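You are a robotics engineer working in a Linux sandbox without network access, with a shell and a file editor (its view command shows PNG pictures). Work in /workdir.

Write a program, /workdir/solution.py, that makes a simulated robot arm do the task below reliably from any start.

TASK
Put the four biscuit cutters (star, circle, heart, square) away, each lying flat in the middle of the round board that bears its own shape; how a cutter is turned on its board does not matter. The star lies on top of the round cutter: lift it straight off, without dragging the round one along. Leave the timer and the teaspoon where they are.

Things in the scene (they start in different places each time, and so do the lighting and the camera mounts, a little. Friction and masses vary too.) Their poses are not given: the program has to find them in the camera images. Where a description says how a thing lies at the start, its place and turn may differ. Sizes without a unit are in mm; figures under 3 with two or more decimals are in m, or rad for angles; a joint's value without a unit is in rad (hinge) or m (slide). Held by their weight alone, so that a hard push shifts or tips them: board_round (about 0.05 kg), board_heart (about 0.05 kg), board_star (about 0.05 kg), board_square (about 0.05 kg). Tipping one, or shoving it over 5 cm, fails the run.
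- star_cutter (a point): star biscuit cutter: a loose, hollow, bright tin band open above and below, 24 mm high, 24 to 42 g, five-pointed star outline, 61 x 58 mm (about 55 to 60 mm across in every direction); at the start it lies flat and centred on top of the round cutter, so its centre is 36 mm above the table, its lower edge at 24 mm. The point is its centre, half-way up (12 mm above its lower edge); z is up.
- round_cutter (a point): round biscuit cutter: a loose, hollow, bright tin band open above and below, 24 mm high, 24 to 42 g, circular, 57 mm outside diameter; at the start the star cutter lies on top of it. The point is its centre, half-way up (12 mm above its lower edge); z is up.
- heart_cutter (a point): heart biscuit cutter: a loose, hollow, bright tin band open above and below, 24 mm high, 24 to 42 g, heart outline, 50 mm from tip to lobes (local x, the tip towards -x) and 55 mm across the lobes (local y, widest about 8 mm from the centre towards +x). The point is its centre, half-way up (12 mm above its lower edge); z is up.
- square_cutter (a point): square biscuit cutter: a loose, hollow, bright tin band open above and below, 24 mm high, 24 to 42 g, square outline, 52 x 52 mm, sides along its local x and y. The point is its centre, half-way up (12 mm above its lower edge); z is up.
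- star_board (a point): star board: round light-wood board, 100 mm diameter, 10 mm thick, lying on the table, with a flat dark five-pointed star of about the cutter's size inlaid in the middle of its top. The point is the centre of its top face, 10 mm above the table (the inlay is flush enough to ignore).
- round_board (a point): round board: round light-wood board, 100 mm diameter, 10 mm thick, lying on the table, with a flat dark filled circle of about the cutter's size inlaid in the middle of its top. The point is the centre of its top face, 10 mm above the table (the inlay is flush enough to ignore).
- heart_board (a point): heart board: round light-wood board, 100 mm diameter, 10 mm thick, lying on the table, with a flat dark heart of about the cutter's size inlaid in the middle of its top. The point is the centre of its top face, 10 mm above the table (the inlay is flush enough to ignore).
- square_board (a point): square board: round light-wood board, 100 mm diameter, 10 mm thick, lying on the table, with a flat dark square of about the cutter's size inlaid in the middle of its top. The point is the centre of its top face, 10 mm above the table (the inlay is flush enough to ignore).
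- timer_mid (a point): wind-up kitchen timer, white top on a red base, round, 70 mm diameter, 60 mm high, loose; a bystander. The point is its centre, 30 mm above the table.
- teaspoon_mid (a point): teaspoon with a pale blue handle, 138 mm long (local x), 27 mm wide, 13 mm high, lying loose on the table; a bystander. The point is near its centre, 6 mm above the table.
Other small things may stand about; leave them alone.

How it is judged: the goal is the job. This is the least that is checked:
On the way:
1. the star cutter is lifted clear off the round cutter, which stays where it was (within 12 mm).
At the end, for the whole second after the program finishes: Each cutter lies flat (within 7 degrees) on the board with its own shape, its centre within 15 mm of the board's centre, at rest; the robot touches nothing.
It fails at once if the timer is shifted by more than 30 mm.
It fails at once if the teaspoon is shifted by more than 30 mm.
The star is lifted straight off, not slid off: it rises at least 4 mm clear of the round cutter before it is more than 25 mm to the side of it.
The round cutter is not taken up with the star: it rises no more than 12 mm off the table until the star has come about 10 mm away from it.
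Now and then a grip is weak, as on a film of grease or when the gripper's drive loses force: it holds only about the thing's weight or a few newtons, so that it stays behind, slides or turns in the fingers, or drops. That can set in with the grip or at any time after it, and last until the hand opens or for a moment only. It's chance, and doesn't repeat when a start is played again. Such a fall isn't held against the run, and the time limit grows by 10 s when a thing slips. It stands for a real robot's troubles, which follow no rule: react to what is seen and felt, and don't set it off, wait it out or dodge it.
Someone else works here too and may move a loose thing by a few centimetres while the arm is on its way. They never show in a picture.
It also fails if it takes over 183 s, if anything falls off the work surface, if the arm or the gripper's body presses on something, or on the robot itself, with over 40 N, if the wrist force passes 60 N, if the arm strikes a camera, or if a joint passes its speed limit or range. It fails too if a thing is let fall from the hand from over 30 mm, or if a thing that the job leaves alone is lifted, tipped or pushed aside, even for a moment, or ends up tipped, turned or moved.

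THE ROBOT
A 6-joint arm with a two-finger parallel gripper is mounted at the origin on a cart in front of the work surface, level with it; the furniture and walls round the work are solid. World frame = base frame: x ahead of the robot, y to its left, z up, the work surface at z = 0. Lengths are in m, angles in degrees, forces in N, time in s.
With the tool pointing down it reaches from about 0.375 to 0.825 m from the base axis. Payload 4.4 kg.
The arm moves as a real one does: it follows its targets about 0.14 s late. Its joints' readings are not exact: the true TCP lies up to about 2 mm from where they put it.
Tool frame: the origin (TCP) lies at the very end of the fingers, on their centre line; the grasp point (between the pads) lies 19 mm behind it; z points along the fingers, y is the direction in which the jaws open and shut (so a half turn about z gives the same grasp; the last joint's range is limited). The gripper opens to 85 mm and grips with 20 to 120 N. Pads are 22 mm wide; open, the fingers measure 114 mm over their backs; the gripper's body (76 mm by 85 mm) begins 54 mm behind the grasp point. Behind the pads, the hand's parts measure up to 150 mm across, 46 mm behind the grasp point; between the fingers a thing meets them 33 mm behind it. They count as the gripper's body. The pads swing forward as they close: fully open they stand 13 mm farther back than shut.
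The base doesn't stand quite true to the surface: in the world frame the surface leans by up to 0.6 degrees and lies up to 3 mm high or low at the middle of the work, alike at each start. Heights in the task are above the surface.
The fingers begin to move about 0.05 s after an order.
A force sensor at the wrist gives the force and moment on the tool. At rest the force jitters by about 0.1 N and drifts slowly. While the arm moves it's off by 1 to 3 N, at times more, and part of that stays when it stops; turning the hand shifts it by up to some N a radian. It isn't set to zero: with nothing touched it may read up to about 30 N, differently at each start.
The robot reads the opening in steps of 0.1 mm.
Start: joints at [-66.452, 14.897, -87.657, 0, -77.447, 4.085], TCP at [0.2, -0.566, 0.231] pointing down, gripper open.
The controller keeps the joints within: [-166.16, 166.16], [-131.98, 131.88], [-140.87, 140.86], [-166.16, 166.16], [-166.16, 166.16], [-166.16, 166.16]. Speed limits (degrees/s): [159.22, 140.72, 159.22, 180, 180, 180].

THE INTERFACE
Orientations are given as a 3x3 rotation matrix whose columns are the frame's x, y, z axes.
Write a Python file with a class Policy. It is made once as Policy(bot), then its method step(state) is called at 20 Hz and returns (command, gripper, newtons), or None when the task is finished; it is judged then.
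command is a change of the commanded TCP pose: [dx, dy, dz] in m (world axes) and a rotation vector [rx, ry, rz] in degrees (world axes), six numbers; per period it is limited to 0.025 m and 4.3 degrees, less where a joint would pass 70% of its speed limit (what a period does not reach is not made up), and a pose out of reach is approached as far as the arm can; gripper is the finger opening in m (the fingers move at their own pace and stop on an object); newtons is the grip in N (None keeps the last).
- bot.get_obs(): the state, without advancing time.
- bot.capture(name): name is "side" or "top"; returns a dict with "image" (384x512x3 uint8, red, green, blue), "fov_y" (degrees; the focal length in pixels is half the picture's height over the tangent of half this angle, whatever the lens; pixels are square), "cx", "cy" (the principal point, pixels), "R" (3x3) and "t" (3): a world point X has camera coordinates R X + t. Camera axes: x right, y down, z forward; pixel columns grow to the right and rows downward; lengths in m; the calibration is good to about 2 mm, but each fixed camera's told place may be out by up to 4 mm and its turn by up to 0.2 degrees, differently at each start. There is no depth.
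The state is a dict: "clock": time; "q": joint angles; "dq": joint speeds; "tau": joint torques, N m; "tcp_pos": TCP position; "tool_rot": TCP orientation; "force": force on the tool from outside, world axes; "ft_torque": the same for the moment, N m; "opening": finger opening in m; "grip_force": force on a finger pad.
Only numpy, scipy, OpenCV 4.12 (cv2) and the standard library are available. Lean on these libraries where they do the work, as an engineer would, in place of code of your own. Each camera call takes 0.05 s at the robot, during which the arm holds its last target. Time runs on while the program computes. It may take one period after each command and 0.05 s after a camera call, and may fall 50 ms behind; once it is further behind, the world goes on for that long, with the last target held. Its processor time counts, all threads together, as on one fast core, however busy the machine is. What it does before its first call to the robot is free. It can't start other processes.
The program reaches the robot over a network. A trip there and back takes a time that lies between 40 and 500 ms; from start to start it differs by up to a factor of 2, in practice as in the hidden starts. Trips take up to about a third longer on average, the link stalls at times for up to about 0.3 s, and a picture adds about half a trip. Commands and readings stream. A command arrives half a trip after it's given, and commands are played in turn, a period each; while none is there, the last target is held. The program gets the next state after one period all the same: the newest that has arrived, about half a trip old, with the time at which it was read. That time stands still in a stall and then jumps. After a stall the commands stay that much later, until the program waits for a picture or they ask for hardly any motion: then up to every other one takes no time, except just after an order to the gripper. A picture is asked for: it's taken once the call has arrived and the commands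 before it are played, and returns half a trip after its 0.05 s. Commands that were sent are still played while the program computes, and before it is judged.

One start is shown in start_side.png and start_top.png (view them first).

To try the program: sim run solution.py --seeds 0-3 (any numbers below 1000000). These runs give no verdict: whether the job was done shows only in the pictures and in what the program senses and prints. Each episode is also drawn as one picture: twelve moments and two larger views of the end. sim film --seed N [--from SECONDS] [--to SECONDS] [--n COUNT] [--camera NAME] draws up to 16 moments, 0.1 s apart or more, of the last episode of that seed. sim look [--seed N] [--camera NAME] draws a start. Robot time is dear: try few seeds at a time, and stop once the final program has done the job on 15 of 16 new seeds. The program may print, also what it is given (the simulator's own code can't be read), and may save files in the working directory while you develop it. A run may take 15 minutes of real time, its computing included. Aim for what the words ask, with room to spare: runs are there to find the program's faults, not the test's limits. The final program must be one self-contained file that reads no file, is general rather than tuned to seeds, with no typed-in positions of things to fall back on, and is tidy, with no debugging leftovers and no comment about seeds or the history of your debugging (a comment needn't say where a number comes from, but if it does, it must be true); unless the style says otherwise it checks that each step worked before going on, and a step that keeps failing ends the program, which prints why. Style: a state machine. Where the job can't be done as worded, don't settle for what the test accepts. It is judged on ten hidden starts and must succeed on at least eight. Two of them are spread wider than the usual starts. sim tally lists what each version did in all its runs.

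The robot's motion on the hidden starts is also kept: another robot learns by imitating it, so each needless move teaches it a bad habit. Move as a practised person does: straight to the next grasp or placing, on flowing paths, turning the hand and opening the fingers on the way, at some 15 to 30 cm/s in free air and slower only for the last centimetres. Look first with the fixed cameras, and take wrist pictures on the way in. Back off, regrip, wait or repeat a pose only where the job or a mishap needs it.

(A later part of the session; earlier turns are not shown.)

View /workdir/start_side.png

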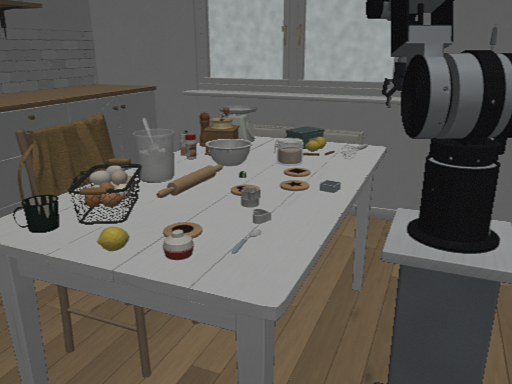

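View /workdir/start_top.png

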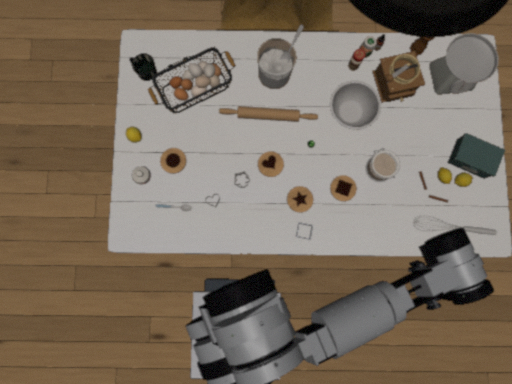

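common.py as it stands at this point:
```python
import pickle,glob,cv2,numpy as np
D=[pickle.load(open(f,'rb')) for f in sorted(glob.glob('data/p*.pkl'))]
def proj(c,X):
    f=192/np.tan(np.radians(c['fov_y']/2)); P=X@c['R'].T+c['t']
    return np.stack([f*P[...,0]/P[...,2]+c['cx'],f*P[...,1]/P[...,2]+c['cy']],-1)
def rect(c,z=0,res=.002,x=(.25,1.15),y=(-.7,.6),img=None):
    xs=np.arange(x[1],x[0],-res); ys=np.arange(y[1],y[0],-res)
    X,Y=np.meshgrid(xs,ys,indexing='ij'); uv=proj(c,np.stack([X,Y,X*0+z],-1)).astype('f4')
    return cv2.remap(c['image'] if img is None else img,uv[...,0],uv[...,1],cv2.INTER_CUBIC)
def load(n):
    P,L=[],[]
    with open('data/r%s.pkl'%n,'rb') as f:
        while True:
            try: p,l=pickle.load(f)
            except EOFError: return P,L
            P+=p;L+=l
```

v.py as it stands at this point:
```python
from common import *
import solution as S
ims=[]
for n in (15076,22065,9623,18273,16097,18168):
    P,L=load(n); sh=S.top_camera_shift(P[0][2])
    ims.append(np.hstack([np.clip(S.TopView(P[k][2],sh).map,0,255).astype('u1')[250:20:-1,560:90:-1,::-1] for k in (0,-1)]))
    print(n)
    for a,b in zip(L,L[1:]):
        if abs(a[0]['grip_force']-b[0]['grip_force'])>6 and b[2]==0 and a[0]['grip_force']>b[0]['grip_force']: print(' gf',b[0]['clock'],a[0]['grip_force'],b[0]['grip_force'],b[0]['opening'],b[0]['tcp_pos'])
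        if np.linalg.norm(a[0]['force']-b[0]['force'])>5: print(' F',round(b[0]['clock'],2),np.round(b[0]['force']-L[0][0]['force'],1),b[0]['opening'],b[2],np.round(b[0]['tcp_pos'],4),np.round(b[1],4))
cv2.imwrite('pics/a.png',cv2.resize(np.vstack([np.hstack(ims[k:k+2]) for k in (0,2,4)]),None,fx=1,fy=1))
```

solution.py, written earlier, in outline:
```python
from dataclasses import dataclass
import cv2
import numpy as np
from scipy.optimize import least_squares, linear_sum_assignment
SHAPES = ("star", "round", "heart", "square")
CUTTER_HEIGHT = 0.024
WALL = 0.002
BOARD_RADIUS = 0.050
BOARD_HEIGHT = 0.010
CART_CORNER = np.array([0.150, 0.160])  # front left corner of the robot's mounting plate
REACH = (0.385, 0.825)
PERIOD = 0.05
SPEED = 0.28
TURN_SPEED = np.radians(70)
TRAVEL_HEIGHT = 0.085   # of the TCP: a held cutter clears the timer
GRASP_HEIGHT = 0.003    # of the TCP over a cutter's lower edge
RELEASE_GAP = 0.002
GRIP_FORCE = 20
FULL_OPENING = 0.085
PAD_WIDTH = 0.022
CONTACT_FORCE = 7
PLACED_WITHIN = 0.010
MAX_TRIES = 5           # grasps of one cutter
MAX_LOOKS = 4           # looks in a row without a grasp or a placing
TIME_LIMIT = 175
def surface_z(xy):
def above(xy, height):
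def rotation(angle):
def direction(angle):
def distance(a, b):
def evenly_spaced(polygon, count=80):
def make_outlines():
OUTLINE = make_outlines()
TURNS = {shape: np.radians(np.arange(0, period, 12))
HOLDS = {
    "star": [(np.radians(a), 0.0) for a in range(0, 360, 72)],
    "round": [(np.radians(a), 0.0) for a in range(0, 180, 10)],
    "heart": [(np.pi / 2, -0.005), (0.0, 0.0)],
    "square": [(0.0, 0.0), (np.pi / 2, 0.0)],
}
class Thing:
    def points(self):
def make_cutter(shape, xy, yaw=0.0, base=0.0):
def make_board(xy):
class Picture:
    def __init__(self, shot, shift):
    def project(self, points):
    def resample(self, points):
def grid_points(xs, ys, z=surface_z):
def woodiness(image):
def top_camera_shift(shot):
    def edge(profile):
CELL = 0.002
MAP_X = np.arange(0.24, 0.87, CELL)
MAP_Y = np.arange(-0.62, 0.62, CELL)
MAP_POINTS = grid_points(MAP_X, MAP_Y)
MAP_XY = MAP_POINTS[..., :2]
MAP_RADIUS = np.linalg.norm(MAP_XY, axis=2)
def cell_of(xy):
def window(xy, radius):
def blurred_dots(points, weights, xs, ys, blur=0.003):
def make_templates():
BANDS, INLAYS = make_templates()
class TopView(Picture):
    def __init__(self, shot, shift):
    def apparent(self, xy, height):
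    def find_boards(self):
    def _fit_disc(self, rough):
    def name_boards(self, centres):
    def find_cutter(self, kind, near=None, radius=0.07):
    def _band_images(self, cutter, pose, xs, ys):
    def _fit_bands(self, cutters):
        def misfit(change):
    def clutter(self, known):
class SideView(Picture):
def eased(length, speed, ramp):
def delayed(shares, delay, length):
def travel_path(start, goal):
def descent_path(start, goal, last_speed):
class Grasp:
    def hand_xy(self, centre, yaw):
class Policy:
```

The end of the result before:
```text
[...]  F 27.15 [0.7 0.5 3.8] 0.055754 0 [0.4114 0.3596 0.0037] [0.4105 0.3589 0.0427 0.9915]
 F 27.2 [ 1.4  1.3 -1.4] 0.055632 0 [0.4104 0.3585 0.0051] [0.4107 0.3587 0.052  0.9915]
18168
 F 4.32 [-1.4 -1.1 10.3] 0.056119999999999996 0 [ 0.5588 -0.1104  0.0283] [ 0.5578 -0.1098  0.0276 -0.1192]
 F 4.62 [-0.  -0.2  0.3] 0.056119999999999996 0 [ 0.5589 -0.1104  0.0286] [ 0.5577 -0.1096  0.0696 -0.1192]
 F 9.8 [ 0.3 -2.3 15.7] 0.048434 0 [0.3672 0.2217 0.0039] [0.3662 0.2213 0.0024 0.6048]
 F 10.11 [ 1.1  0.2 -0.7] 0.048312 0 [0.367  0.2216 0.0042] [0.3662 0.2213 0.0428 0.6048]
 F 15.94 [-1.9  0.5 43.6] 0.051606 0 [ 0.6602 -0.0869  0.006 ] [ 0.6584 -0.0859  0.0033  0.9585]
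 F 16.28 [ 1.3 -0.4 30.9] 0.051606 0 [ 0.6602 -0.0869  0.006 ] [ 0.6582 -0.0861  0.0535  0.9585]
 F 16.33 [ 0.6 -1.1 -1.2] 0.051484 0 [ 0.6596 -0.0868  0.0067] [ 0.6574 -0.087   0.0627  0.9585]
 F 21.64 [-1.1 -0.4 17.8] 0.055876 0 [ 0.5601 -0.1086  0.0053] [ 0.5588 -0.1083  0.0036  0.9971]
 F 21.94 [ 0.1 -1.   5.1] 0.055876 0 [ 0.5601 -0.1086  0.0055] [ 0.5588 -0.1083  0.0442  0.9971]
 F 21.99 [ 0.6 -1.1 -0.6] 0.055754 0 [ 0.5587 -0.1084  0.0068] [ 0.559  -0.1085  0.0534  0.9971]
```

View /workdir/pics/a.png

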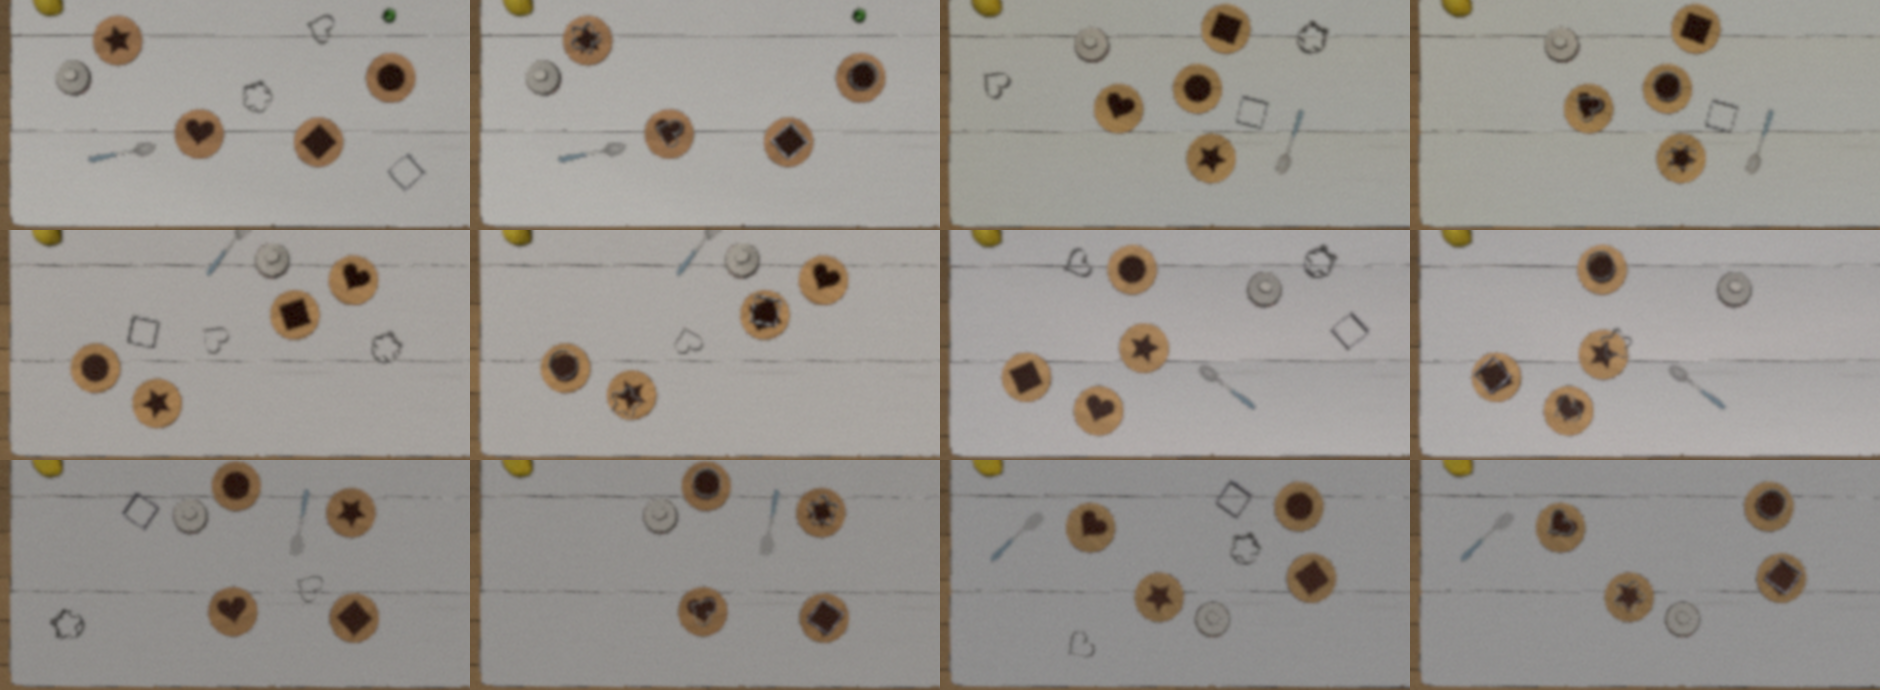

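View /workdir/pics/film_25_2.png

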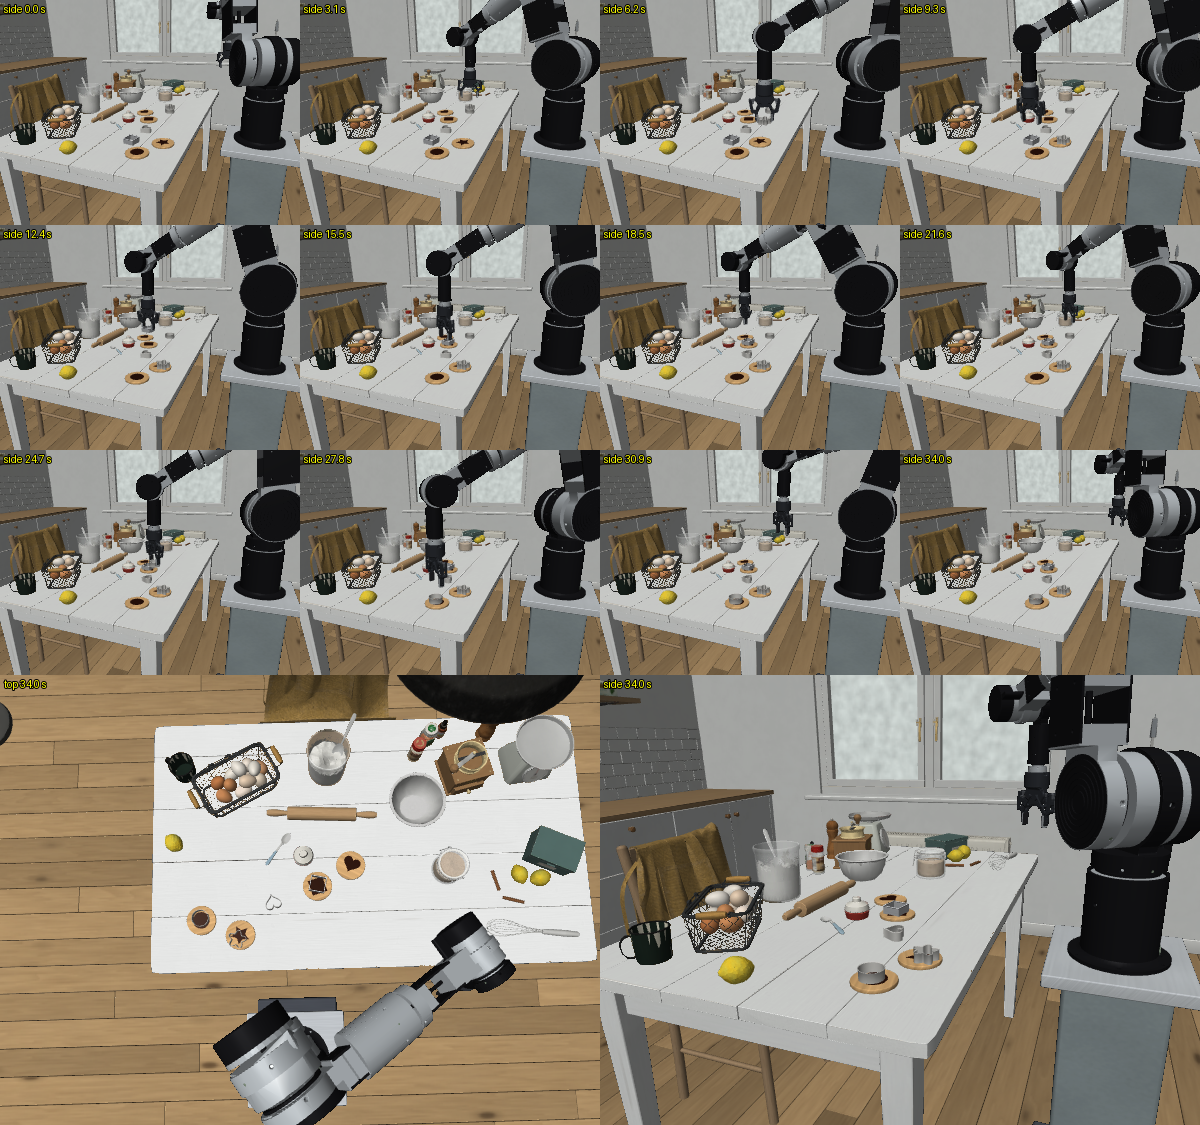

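```bash
cd /workdir; cat > v.py <<'E'
from common import *
import solution as S
for n,t0,t1 in ((18168,15.2,16.4),(9623,16,17.3),(18273,18.4,19.2)):
  P,L=load(n)
  for st,p,o,_ in L:
    if t0<st['clock']<t1: print(round(st['clock'],2),'cmd',round(p[2]*1e3,1),round(o*1e3),'z',round(st['tcp_pos'][2]*1e3,1),'op',round(st['opening']*1e3,1),'gf',round(st['grip_force'],1),'Fz',round(st['force'][2]-L[0][0]['force'][2],1))
  print([round(float(np.median(c['image'][200:230,200:260])),1) for k,_,c,_ in P if k=='side'])
ims=[];T=[]
for n in (15076,22065,9623,18273,16097,18168):
    P,L=load(n); sh=S.top_camera_shift(P[0][2]); v=S.TopView(P[-1][2],sh)
    T+=[np.hstack([np.clip(v.map,0,255).astype('u1')[200:20:-1,560:130:-1,::-1],cv2.cvtColor(np.clip((v.map[...,2]-.5*v.map[...,0]+20)*4,0,255).astype('u1')[200:20:-1,560:130:-1],cv2.COLOR_GRAY2BGR)])]
cv2.imwrite('pics/b.png',cv2.resize(np.vstack([T[0],T[2],T[3],T[5]]),None,fx=2,fy=2,interpolation=cv2.INTER_CUBIC))
P,L=load(18273)
I=[cv2.resize(c['image'][120:290,110:370,::-1],None,fx=2,fy=2) for k,_,c,_ in P if k=='side'][1:10]
cv2.imwrite('pics/a.png',np.vstack([np.hstack(I[k:k+3]) for k in (0,3,6)]))
I=[];
for n in (15076,9623,18273):
  P,L=load(n); I+=[np.hstack([c['image'][60:340,70:450,::-1] for k,_,c,_ in P if k=='top'][1:5])]
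cv2.imwrite('pics/c.png',np.vstack(I))
E
python3 v.py
```

View /workdir/pics/a.png

View /workdir/pics/b.png

View /workdir/pics/c.png

```text
15.24 cmd 9.6 78 z 36.9 op 78.0 gf 0.0 Fz 0.0
15.26 cmd 6.6 78 z 33.1 op 78.0 gf 0.0 Fz -0.9
15.26 cmd 4.0 78 z 33.1 op 78.0 gf 0.0 Fz -0.9
15.39 cmd 2.8 78 z 11.6 op 78.0 gf 0.0 Fz -1.9
15.44 cmd 2.8 78 z 8.3 op 78.0 gf 0.0 Fz -1.3
15.49 cmd 2.8 78 z 7.6 op 78.0 gf 0.0 Fz -0.6
15.54 cmd 2.8 0 z 7.6 op 78.0 gf 0.0 Fz -0.4
15.59 cmd 2.8 0 z 7.6 op 78.0 gf 0.0 Fz -0.4
15.64 cmd 2.8 0 z 7.6 op 78.0 gf 0.0 Fz -0.1
15.69 cmd 2.8 0 z 7.7 op 78.0 gf 0.0 Fz -0.0
15.74 cmd 2.8 0 z 7.6 op 75.6 gf 0.0 Fz -0.4
15.79 cmd 2.8 0 z 7.4 op 68.8 gf 0.0 Fz 0.0
15.84 cmd 2.8 0 z 6.9 op 61.7 gf 0.0 Fz 0.0
15.89 cmd 2.8 0 z 6.3 op 54.4 gf 0.0 Fz 0.1
15.94 cmd 3.3 0 z 6.0 op 51.6 gf 23.1 Fz 43.6
15.99 cmd 5.4 0 z 5.9 op 51.6 gf 23.0 Fz 42.0
16.04 cmd 10.0 0 z 5.9 op 51.6 gf 23.1 Fz 42.9
16.09 cmd 17.1 0 z 5.9 op 51.6 gf 23.1 Fz 42.8
16.14 cmd 25.8 0 z 6.0 op 51.6 gf 23.1 Fz 42.8
16.19 cmd 35.1 0 z 5.9 op 51.6 gf 23.1 Fz 42.7
16.24 cmd 44.3 0 z 5.9 op 51.6 gf 23.1 Fz 42.6
16.28 cmd 53.5 0 z 6.0 op 51.6 gf 21.8 Fz 30.9
16.33 cmd 62.7 0 z 6.7 op 51.5 gf 21.3 Fz -1.2
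16.39 cmd 71.4 0 z 9.7 op 51.5 gf 21.3 Fz -1.2
[186.0, 188.0, 189.0, 193.0, 189.0, 186.0, 187.0, 187.0, 187.0, 187.0]
16.03 cmd 2.3 0 z 6.6 op 81.4 gf 0.0 Fz 0.2
16.08 cmd 2.3 0 z 5.5 op 81.4 gf 0.0 Fz 0.1
16.13 cmd 2.3 0 z 4.9 op 81.4 gf 0.0 Fz -0.3
16.18 cmd 2.3 0 z 4.5 op 81.4 gf 0.0 Fz -0.1
16.24 cmd 2.3 0 z 4.5 op 75.8 gf 0.0 Fz -0.1
16.29 cmd 2.3 0 z 4.4 op 68.9 gf 0.0 Fz -0.1
16.33 cmd 2.3 0 z 4.4 op 63.1 gf 0.0 Fz 0.1
16.38 cmd 2.3 0 z 4.4 op 57.0 gf 0.0 Fz -0.4
16.43 cmd 2.8 0 z 4.5 op 54.4 gf 21.0 Fz 15.7
16.49 cmd 5.0 0 z 4.5 op 54.4 gf 21.0 Fz 15.6
16.54 cmd 9.6 0 z 4.5 op 54.4 gf 21.0 Fz 15.7
16.58 cmd 16.7 0 z 4.5 op 54.3 gf 22.1 Fz 0.3
16.63 cmd 25.4 0 z 4.4 op 54.3 gf 22.0 Fz -0.3
16.68 cmd 34.6 0 z 4.4 op 54.9 gf 7.2 Fz -0.7
16.73 cmd 43.9 0 z 4.4 op 54.9 gf 7.2 Fz -0.4
16.78 cmd 53.1 0 z 4.9 op 54.9 gf 6.2 Fz -1.2
16.79 cmd 62.3 0 z 5.1 op 54.9 gf 6.1 Fz -1.4
16.79 cmd 71.1 0 z 5.1 op 54.9 gf 6.1 Fz -1.4
16.79 cmd 78.2 0 z 5.1 op 54.9 gf 6.1 Fz -1.4
16.99 cmd 82.8 0 z 28.8 op 51.4 gf 0.0 Fz -0.6
17.03 cmd 84.9 0 z 35.7 op 44.9 gf 0.0 Fz -0.1
17.08 cmd 85.4 0 z 43.0 op 37.2 gf 0.0 Fz 0.4
17.13 cmd 85.4 0 z 49.7 op 29.3 gf 0.0 Fz -0.9
17.19 cmd 85.4 0 z 57.8 op 19.9 gf 0.0 Fz -0.3
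17.24 cmd 85.4 0 z 65.1 op 11.8 gf 0.0 Fz 0.1
17.28 cmd 85.4 0 z 71.3 op 5.1 gf 0.0 Fz 0.7
[160.0, 162.0, 166.0, 165.0, 161.0, 161.0, 161.0, 161.0, 119.0, 140.0]
18.44 cmd 27.6 0 z 25.5 op 83.4 gf 0.0 Fz -1.1
18.49 cmd 27.6 0 z 25.4 op 83.4 gf 0.0 Fz 0.1
18.54 cmd 27.6 0 z 25.4 op 83.4 gf 0.0 Fz -0.2
18.59 cmd 27.6 0 z 25.4 op 78.9 gf 0.0 Fz -0.4
18.64 cmd 27.6 0 z 25.4 op 72.2 gf 0.0 Fz -0.5
18.7 cmd 27.6 0 z 25.4 op 64.0 gf 0.0 Fz -0.7
18.75 cmd 28.1 0 z 25.5 op 56.9 gf 10.2 Fz 4.4
18.8 cmd 30.2 0 z 25.8 op 56.4 gf 20.8 Fz -0.9
18.85 cmd 34.9 0 z 26.5 op 56.4 gf 20.9 Fz -1.1
18.89 cmd 42.2 0 z 26.9 op 56.4 gf 20.9 Fz -0.9
18.95 cmd 51.2 0 z 27.6 op 54.9 gf 27.5 Fz -0.6
19.0 cmd 60.6 0 z 28.3 op 54.9 gf 23.7 Fz -1.0
19.05 cmd 69.6 0 z 29.4 op 54.9 gf 23.7 Fz -1.3
19.09 cmd 76.9 0 z 31.0 op 54.9 gf 23.7 Fz -1.8
19.15 cmd 81.6 0 z 35.1 op 54.9 gf 23.7 Fz -2.3
19.19 cmd 83.8 0 z 39.7 op 54.9 gf 23.7 Fz -1.6
[175.0, 177.0, 118.0, 178.0, 181.0, 177.0, 178.0, 176.0, 176.0, 176.0]
```

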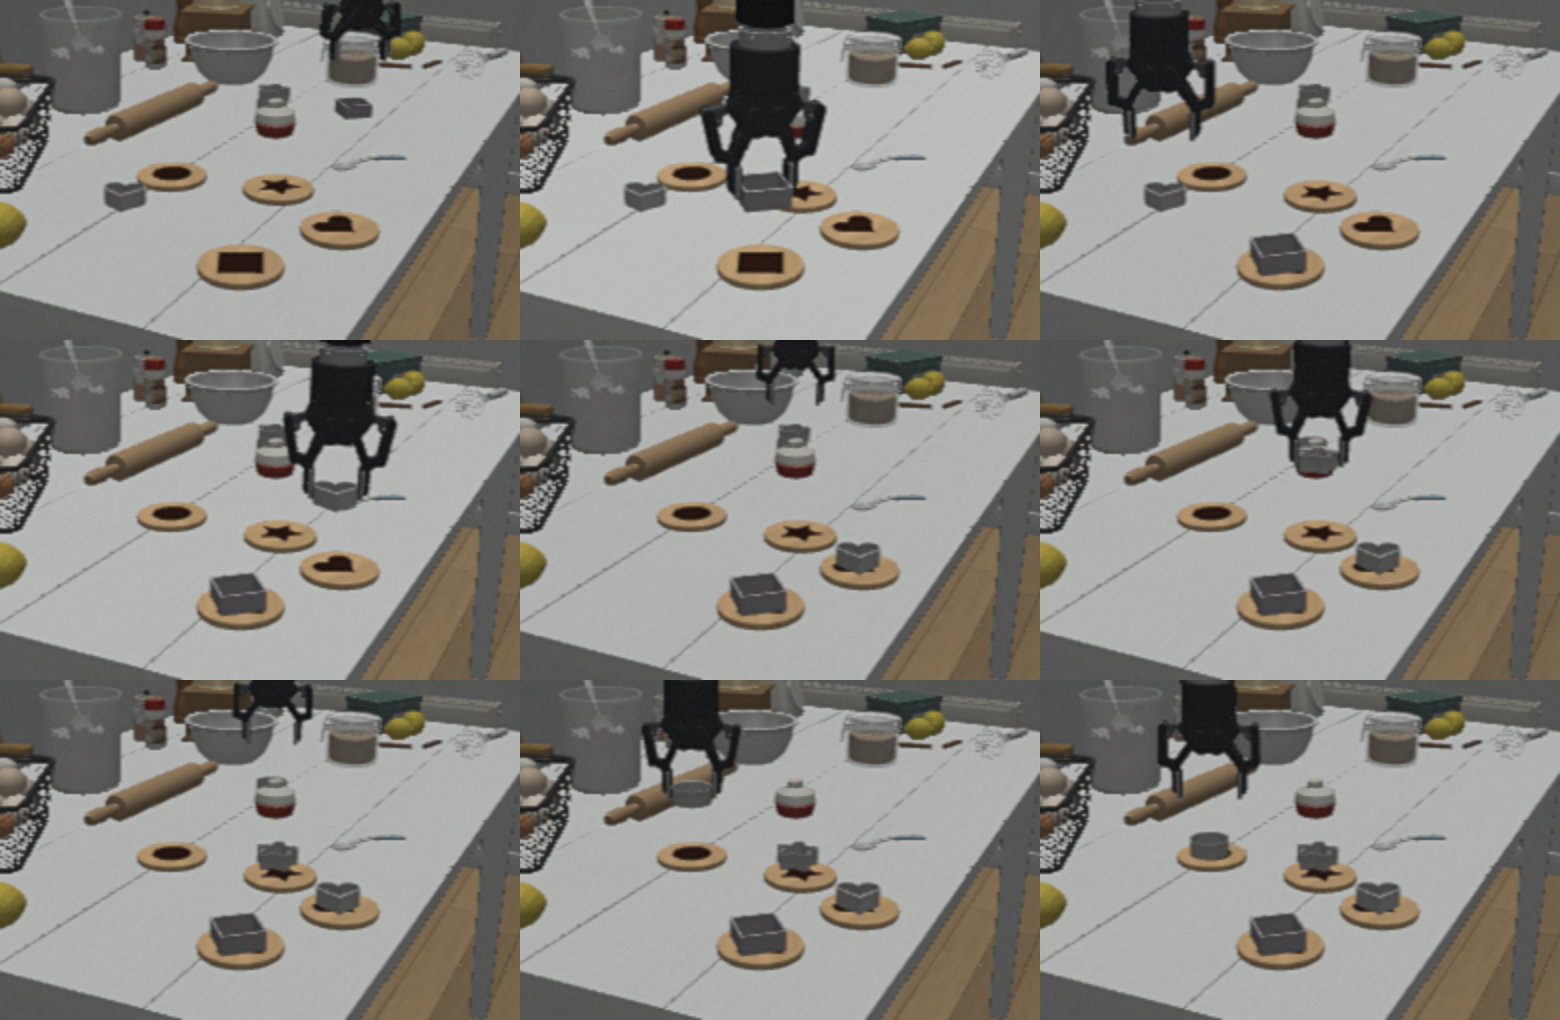

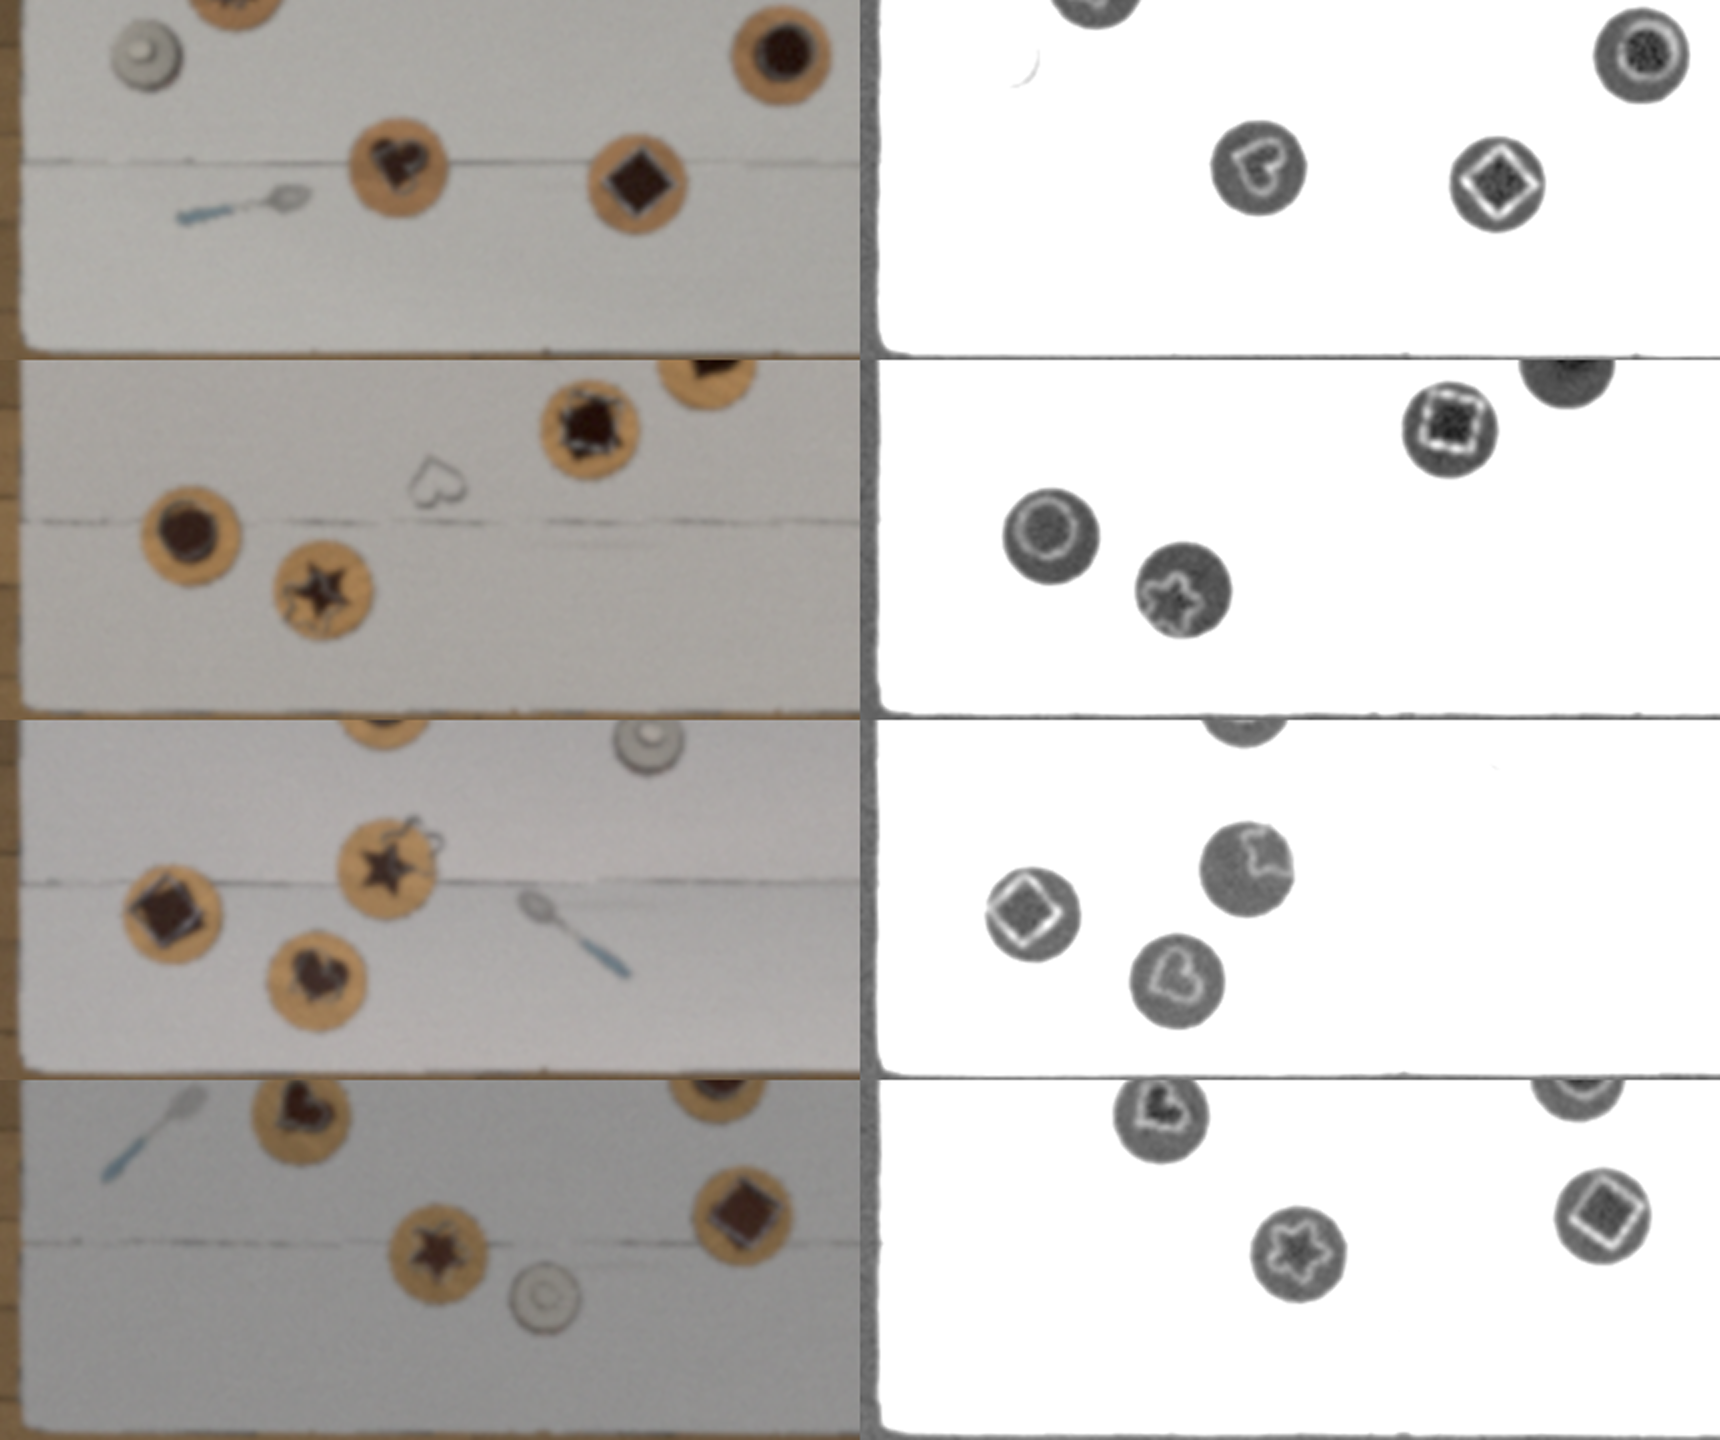

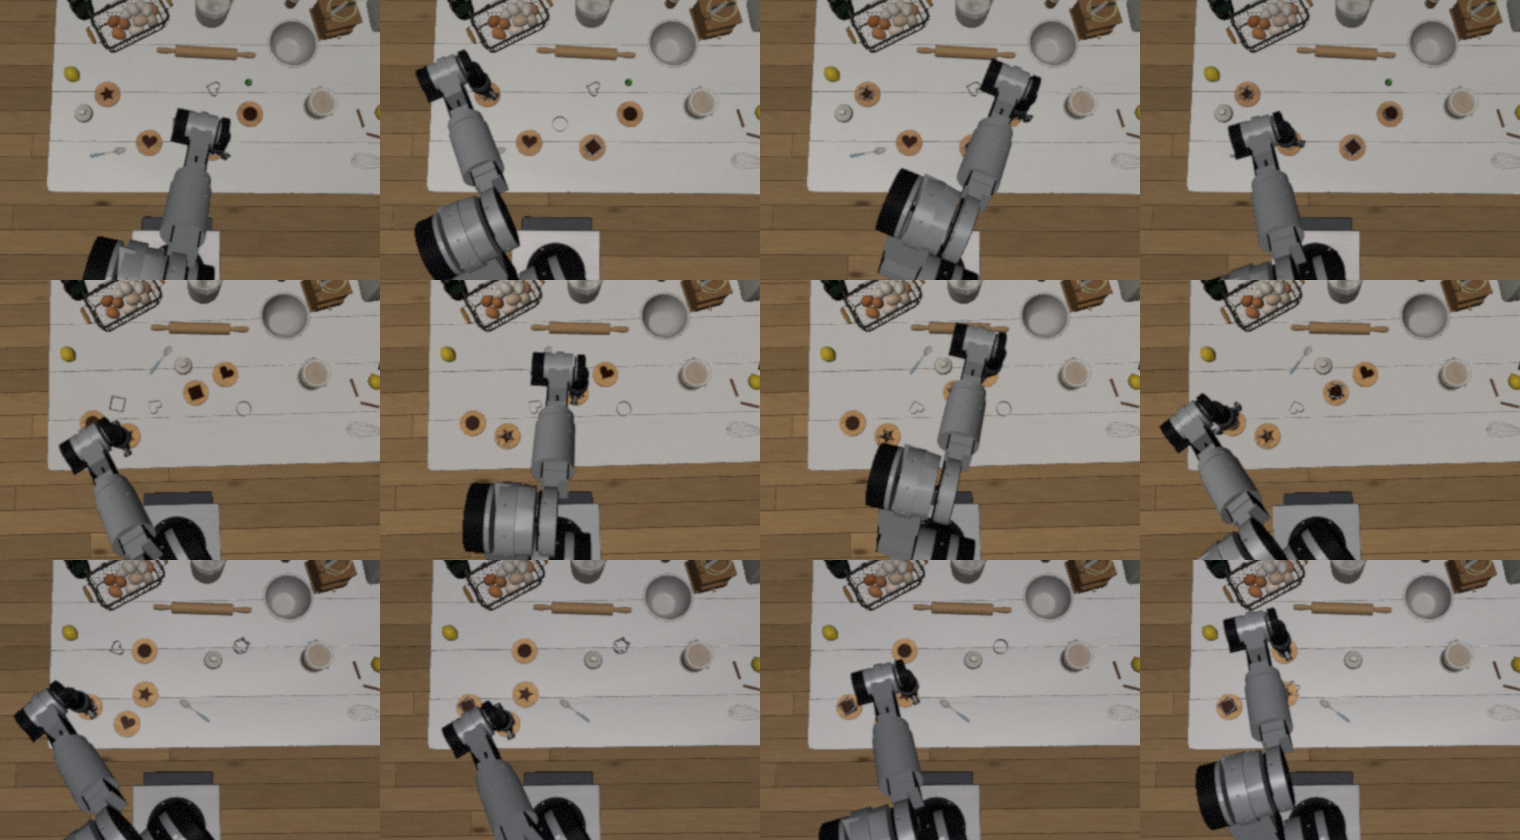

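```bash
cd /workdir; cat > v.py <<'E'
from common import *
for n in (15076,18168,18273):
  P,L=load(n); print(n)
  for i in range(1,len(L)-12):
    if abs(L[i][2]-L[i-1][2])>.03:
        p=L[i-1][1]; print(np.round(p[:2],2),'close' if L[i][2]==0 else 'open ',[round(float(L[k][0]['tcp_pos'][2]-p[2])*1e3,1) for k in range(i-3,i+10)],np.round((L[i+5][0]['tcp_pos'][:2]-p[:2])*1e3,1),[round(l[0]['clock']-L[i][0]['clock'],2) for l in (L[i-3],L[i+9])])
P,L=load(18168)
for st,p,o,_ in L[240:330]: print(round(st['clock'],2),np.round(p[:3]*1e3,1),np.round(st['tcp_pos']*1e3,1),np.round(st['tool_rot'][:2,2]*57.3,2),round(np.degrees(p[3]-np.arctan2(st['tool_rot'][1,0],st['tool_rot'][0,0])),1))
E
python3 v.py
```

```text
15076
[ 0.4  -0.31] close [16.7, 10.6, 7.3, 5.3, 3.9, 3.1, 2.4, 2.2, 2.1, 2.0, 2.0, 2.1, 2.1] [ 0.9 -0.9] [-0.16, 0.44]
[ 0.46 -0.14] open  [7.5, 7.0, 6.7, 6.1, 5.2, 0.5, 0.4, 0.4, 0.4, 0.4, 0.4, 1.1, 4.3] [-0.1 -0.3] [-0.15, 0.66]
[ 0.54 -0.01] close [14.4, 7.2, 3.0, -0.4, -1.4, -1.4, -1.4, -1.4, -1.4, -1.2, -0.8, -0.4, 0.1] [-1.  -0.4] [-0.15, 0.45]
[0.66 0.27] open  [4.5, 4.3, 4.3, 4.3, 4.3, 0.4, 0.3, 0.2, 0.2, 0.2, 0.1, 0.4, 2.0] [-0.2 -0.5] [-0.15, 0.81]
[ 0.54 -0.01] close [14.5, 9.3, 6.0, 4.0, 2.9, 2.3, 2.0, 2.0, 1.9, 1.9, 1.8, 1.9, 1.9] [ 0.9 -0. ] [-0.15, 0.45]
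[ 0.58 -0.28] open  [4.9, 4.8, 4.7, 4.7, 4.7, 1.5, 0.9, 0.6, 0.5, 0.4, 0.5, 0.9, 2.5] [-0.3 -0.5] [-0.16, 0.66]
[ 0.68 -0.14] close [12.1, 6.2, 3.1, 1.7, 1.3, 1.3, 1.4, 1.4, 1.3, 1.3, 1.3, 1.4, 1.4] [ 0.6 -0.1] [-0.15, 0.45]
[0.47 0.11] open  [18.1, 12.7, 9.2, 7.4, 6.8, 0.7, 0.4, 0.3, 0.3, 0.3, 0.4, 1.1, 3.7] [-0.1 -0.3] [-0.15, 0.78]
18168
[ 0.56 -0.11] close [9.9, 4.5, 1.8, 1.2, 1.2, 1.2, 1.2, 1.2, 1.2, 1.2, 1.3, 1.2, 1.2] [ 0.8 -0.5] [-0.15, 0.45]
[0.47 0.06] open  [7.1, 6.8, 6.3, 5.4, 4.2, 0.4, 0.3, 0.3, 0.3, 0.3, 0.9, 3.1, 7.8] [-0.1 -0.3] [-0.15, 0.61]
[0.37 0.22] close [13.3, 8.5, 6.2, 4.1, 2.9, 2.2, 2.0, 1.9, 1.9, 1.9, 2.0, 1.9, 2.0] [ 0.9 -0. ] [-0.16, 0.45]
[0.6 0.2] open  [4.1, 4.2, 4.2, 4.2, 4.2, 2.6, 1.8, 1.1, 0.7, 0.8, 0.8, 1.8, 4.4] [-0.1 -0.4] [-0.15, 0.6]
[ 0.66 -0.09] close [8.8, 5.5, 4.8, 4.8, 4.8, 4.8, 4.8, 4.8, 4.6, 4.1, 3.5, 3.2, 3.1] [ 2.1 -0.9] [-0.15, 0.45]
[ 0.5  -0.24] open  [5.9, 5.9, 5.9, 5.6, 4.7, 0.3, 0.3, 0.3, 0.3, 0.3, 0.6, 2.4, 6.7] [-0.3 -0.2] [-0.15, 0.78]
[ 0.56 -0.11] close [11.5, 7.3, 4.8, 3.6, 2.7, 2.5, 2.4, 2.4, 2.2, 2.2, 2.2, 2.2, 2.2] [ 1.3 -0.3] [-0.14, 0.46]
[ 0.65 -0.22] open  [4.1, 4.0, 4.1, 4.0, 4.0, 2.9, 2.1, 1.3, 0.9, 0.9, 0.9, 2.1, 5.7] [-0.  -0.3] [-0.15, 0.61]
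18273
[ 0.54 -0.32] close [11.8, 6.6, 2.5, 1.2, 1.0, 1.0, 1.0, 1.0, 1.0, 1.0, 1.0, 1.1, 1.1] [ 0.4 -0.6] [-0.15, 0.44]
[0.45 0.33] open  [6.7, 5.4, 5.3, 5.3, 5.3, 1.7, 1.2, 0.7, 0.5, 0.5, 0.6, 1.2, 4.3] [ 0.  -0.7] [-0.16, 0.67]
[0.67 0.22] close [11.5, 6.3, 4.1, 4.1, 0.6, 0.6, 0.6, 0.6, 0.6, 0.6, 0.6, 0.7, 0.7] [-0.   0.2] [-0.07, 0.53]
[0.38 0.18] open  [7.4, 6.8, 6.4, 5.8, 4.6, 0.5, 0.5, 0.5, 0.5, 0.5, 0.6, 1.8, 4.1] [-0.  -0.1] [-0.14, 0.65]
[ 0.67 -0.26] close [16.3, 8.3, 3.3, -0.4, -2.1, -2.1, -2.2, -2.2, -2.2, -2.2, -2.1, -1.7, -1.1] [-1.2  0.1] [-0.14, 0.46]
[0.5  0.09] open  [6.9, 6.8, 6.6, 6.1, 4.9, 0.3, 0.3, 0.3, 0.3, 0.3, 0.4, 1.1, 4.3] [-0.1 -0.3] [-0.15, 0.8]
[ 0.67 -0.25] close [10.5, 4.8, 2.2, 0.8, 0.8, 0.8, 0.7, 0.8, 0.8, 0.8, 0.8, 0.9, 0.9] [0.4 0.1] [-0.15, 0.45]
[0.66 0.12] open  [5.4, 5.4, 5.4, 5.4, 5.2, 1.1, 0.7, 0.5, 0.4, 0.4, 0.4, 0.6, 2.5] [-0.2 -0.6] [-0.15, 0.66]
13.53 [618.5 119.4  84.8] [610.8 186.   91.9] [0.88 0.34] 4.1
13.57 [621.2 105.7  84.8] [613.9 176.6  94.3] [0.99 0.36] 4.3
13.62 [623.9  92.1  84.8] [617.2 165.   95.2] [1.05 0.36] 4.5
13.67 [626.5  78.4  84.8] [620.1 154.4  95.4] [1.07 0.35] 4.8
13.72 [629.2  64.7  84.8] [623.8 138.4  95.4] [1.07 0.32] 4.8
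13.78 [631.8  51.   84.8] [626.8 124.3  95.4] [1.08 0.29] 4.8
13.82 [634.5  37.3  84.8] [629.4 110.2  95.4] [1.08 0.27] 4.9
13.88 [637.1  23.6  84.8] [631.7  96.   95.4] [1.09 0.25] 4.9
13.93 [639.8   9.9  84.8] [633.4  81.9  95.4] [1.05 0.21] 4.9
13.97 [642.5  -3.8  84.8] [634.4  67.7  95.2] [0.94 0.17] 4.9
14.03 [645.1 -17.5  84.8] [635.4  53.6  94.7] [0.84 0.13] 4.9
14.07 [647.8 -31.2  84.8] [636.9  39.7  94.3] [0.77 0.1 ] 4.9
14.12 [650.4 -44.6  84.8] [639.2  25.9  94.3] [0.76 0.09] 4.9
14.18 [652.8 -57.1  84.8] [641.9  12.2  94.4] [0.77 0.07] 4.8
14.22 [654.9 -67.8  84.8] [644.8  -1.6  94.6] [0.79 0.05] 4.6
14.28 [656.5 -76.   84.8] [647.6 -15.3  94.6] [0.8  0.04] 4.3
14.32 [657.5 -81.5  84.8] [650.3 -29.   94.6] [0.79 0.02] 3.7
14.38 [658.1 -84.5  84.8] [652.8 -42.2  94.4] [0.78 0.  ] 3.0
14.43 [658.3 -85.7  84.8] [655.1 -54.7  94.2] [ 0.76 -0.01] 2.3
14.47 [658.4 -85.9  84.8] [657.2 -65.7  93.9] [ 0.75 -0.02] 1.7
14.53 [658.4 -85.9  82.3] [658.9 -74.7  93.5] [ 0.73 -0.03] 1.2
14.74 [658.4 -85.9  77.3] [660.1 -86.8  90.1] [ 0.42 -0.02] 0.2
14.79 [658.4 -85.9  69.8] [659.8 -86.8  89.3] [ 0.35 -0.02] 0.1
14.84 [658.4 -85.9  60.8] [659.5 -86.8  88.7] [ 0.29 -0.02] 0.1
14.89 [658.4 -85.9  51.8] [659.2 -86.8  87.8] [ 0.22 -0.01] 0.1
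14.94 [658.4 -85.9  42.8] [658.7 -86.8  86. ] [ 0.09 -0.  ] 0.1
14.99 [658.4 -85.9  33.8] [660.6 -86.8  82.7] [ 0.31 -0.02] 0.0
15.04 [658.4 -85.9  26.1] [663.3 -87.1  77.5] [ 0.62 -0.04] 0.1
15.09 [658.4 -85.9  20.2] [664.4 -87.2  69.9] [ 0.7  -0.05] 0.0
15.14 [658.4 -85.9  15.9] [663.8 -87.1  60. ] [ 0.59 -0.04] 0.0
15.19 [658.4 -85.9  12.6] [662.  -87.   48.6] [ 0.34 -0.02] 0.0
15.24 [658.4 -85.9   9.6] [659.5 -86.8  36.9] [0.01 0.  ] 0.0
15.26 [658.4 -85.9   6.6] [658.6 -86.8  33.1] [-0.1   0.01] 0.0
15.26 [658.4 -85.9   4. ] [658.6 -86.8  33.1] [-0.1   0.01] 0.0
15.39 [658.4 -85.9   2.8] [654.  -86.5  11.6] [-0.7   0.05] 0.0
15.44 [658.4 -85.9   2.8] [653.9 -86.4   8.3] [-0.73  0.05] 0.1
15.49 [658.4 -85.9   2.8] [654.5 -86.5   7.6] [-0.63  0.05] 0.0
15.54 [658.4 -85.9   2.8] [655.7 -86.6   7.6] [-0.45  0.03] 0.1
15.59 [658.4 -85.9   2.8] [657.1 -86.7   7.6] [-0.22  0.02] 0.1
15.64 [658.4 -85.9   2.8] [658.6 -86.7   7.6] [0. 0.] 0.0
15.69 [658.4 -85.9   2.8] [659.7 -86.8   7.7] [ 0.18 -0.01] 0.0
15.74 [658.4 -85.9   2.8] [660.3 -86.9   7.6] [ 0.28 -0.02] 0.0
15.79 [658.4 -85.9   2.8] [660.5 -86.9   7.4] [ 0.31 -0.02] 0.1
15.84 [658.4 -85.9   2.8] [660.4 -86.8   6.9] [ 0.29 -0.02] 0.0
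15.89 [658.4 -85.9   2.8] [660.2 -86.9   6.3] [ 0.25 -0.01] 0.1
15.94 [658.4 -85.9   3.3] [660.2 -86.9   6. ] [ 0.24 -0.02] 0.0
15.99 [658.4 -85.9   5.4] [660.2 -86.9   5.9] [ 0.23 -0.02] 0.0
16.04 [658.4 -85.9  10. ] [660.2 -86.9   5.9] [ 0.23 -0.02] 0.0
16.09 [658.4 -85.9  17.1] [660.2 -86.9   5.9] [ 0.24 -0.02] 0.0
16.14 [658.4 -85.9  25.8] [660.2 -86.9   6. ] [ 0.24 -0.02] 0.0
16.19 [658.4 -85.9  35.1] [660.2 -86.9   5.9] [ 0.23 -0.02] 0.0
16.24 [658.4 -85.9  44.3] [660.2 -86.9   5.9] [ 0.23 -0.02] 0.0
16.28 [658.2 -86.1  53.5] [660.2 -86.9   6. ] [ 0.24 -0.02] 0.0
16.33 [657.4 -87.   62.7] [659.6 -86.8   6.7] [ 0.16 -0.01] 0.1
16.39 [655.2 -89.1  71.4] [656.6 -86.6   9.7] [-0.29  0.02] 0.1
16.44 [651.4 -93.   78.6] [654.  -86.4  15. ] [-0.65  0.05] 0.0
16.49 [645.6 -98.8  83.2] [652.3 -86.3  22.7] [-0.85  0.06] 0.0
16.54 [ 638.  -106.3   85.3] [651.4 -86.3  32.5] [-0.88  0.06] 0.0
16.59 [ 629.2 -115.2   85.8] [651.8 -86.3  44.1] [-0.72  0.05] -0.0
16.64 [ 619.7 -124.7   85.8] [653.1 -86.4  56.7] [-0.39  0.03] -0.1
16.69 [ 610.  -134.4   85.8] [654.3 -87.   68.8] [0.01 0.  ] -0.3
16.74 [ 600.4 -144.1   85.8] [655.7 -89.6  80.5] [ 0.58 -0.04] -0.5
16.79 [ 590.7 -153.8   85.8] [655.4 -94.6  89.7] [ 1.13 -0.08] -0.6
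16.84 [ 581.  -163.5   85.8] [ 651.  -101.7   95.1] [ 1.38 -0.12] -0.6
16.89 [ 571.4 -173.2   85.8] [ 642.1 -110.1   97. ] [ 1.22 -0.12] -0.6
16.94 [ 561.7 -182.8   85.8] [ 630.2 -119.3   96.7] [ 0.82 -0.1 ] -0.6
16.99 [ 552.  -192.5   85.8] [ 618.8 -129.    95.5] [ 0.58 -0.08] -0.5
17.04 [ 542.4 -202.2   85.8] [ 607.9 -138.9   94.4] [ 0.46 -0.07] -0.5
17.09 [ 532.9 -211.7   85.8] [ 597.4 -148.8   93.8] [ 0.37 -0.06] -0.5
17.14 [ 524.1 -220.6   85.8] [ 587.6 -158.7   93.7] [ 0.35 -0.06] -0.5
17.19 [ 516.5 -228.1   85.8] [ 578.1 -168.6   93.9] [ 0.37 -0.08] -0.5
17.24 [ 510.7 -234.    85.8] [ 568.8 -178.5   94.1] [ 0.4  -0.09] -0.5
17.29 [ 506.8 -237.8   85.8] [ 559.3 -188.4   94.3] [ 0.42 -0.1 ] -0.5
17.34 [ 504.7 -240.    85.8] [ 549.9 -198.1   94.4] [ 0.43 -0.12] -0.4
17.39 [ 503.9 -240.8   85.8] [ 540.5 -207.6   94.4] [ 0.43 -0.13] -0.4
17.44 [ 503.7 -241.    85.8] [ 531.7 -216.5   94.4] [ 0.43 -0.14] -0.4
17.49 [ 503.7 -241.    83.3] [ 523.9 -224.2   94.6] [ 0.43 -0.14] -0.3
17.75 [ 503.7 -241.    78.3] [ 507.1 -240.7   91.6] [ 0.39 -0.15] -0.1
17.8 [ 503.7 -241.    70.8] [ 507.  -240.8   91.2] [ 0.39 -0.15] -0.1
17.85 [ 503.7 -241.    61.8] [ 507.  -240.8   90.6] [ 0.37 -0.14] -0.1
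17.9 [ 503.7 -241.    52.8] [ 507.2 -240.9   89.3] [ 0.39 -0.15] -0.1
17.95 [ 503.7 -241.    44.5] [ 507.6 -241.    86.8] [ 0.45 -0.17] -0.2
18.0 [ 503.7 -241.    38.3] [ 508.  -241.3   82.5] [ 0.53 -0.2 ] -0.2
18.05 [ 503.7 -241.    33.7] [ 508.  -241.5   75.8] [ 0.55 -0.21] -0.1
18.1 [ 503.7 -241.    30.2] [ 507.1 -241.6   67.1] [ 0.46 -0.17] -0.1
18.15 [ 503.7 -241.    27.6] [ 505.6 -241.3   57.1] [ 0.25 -0.09] -0.1
18.2 [ 503.7 -241.    25.6] [ 503.6 -240.8   46.9] [-0.04  0.02] -0.0
18.25 [ 503.7 -241.    23.6] [ 501.5 -240.2   37.7] [-0.36  0.14] -0.0
18.3 [ 503.7 -241.    21.6] [ 500.  -239.7   30.4] [-0.6   0.24] -0.0
18.35 [ 503.7 -241.    19.6] [ 499.3 -239.6   25.4] [-0.71  0.28] 0.0
```

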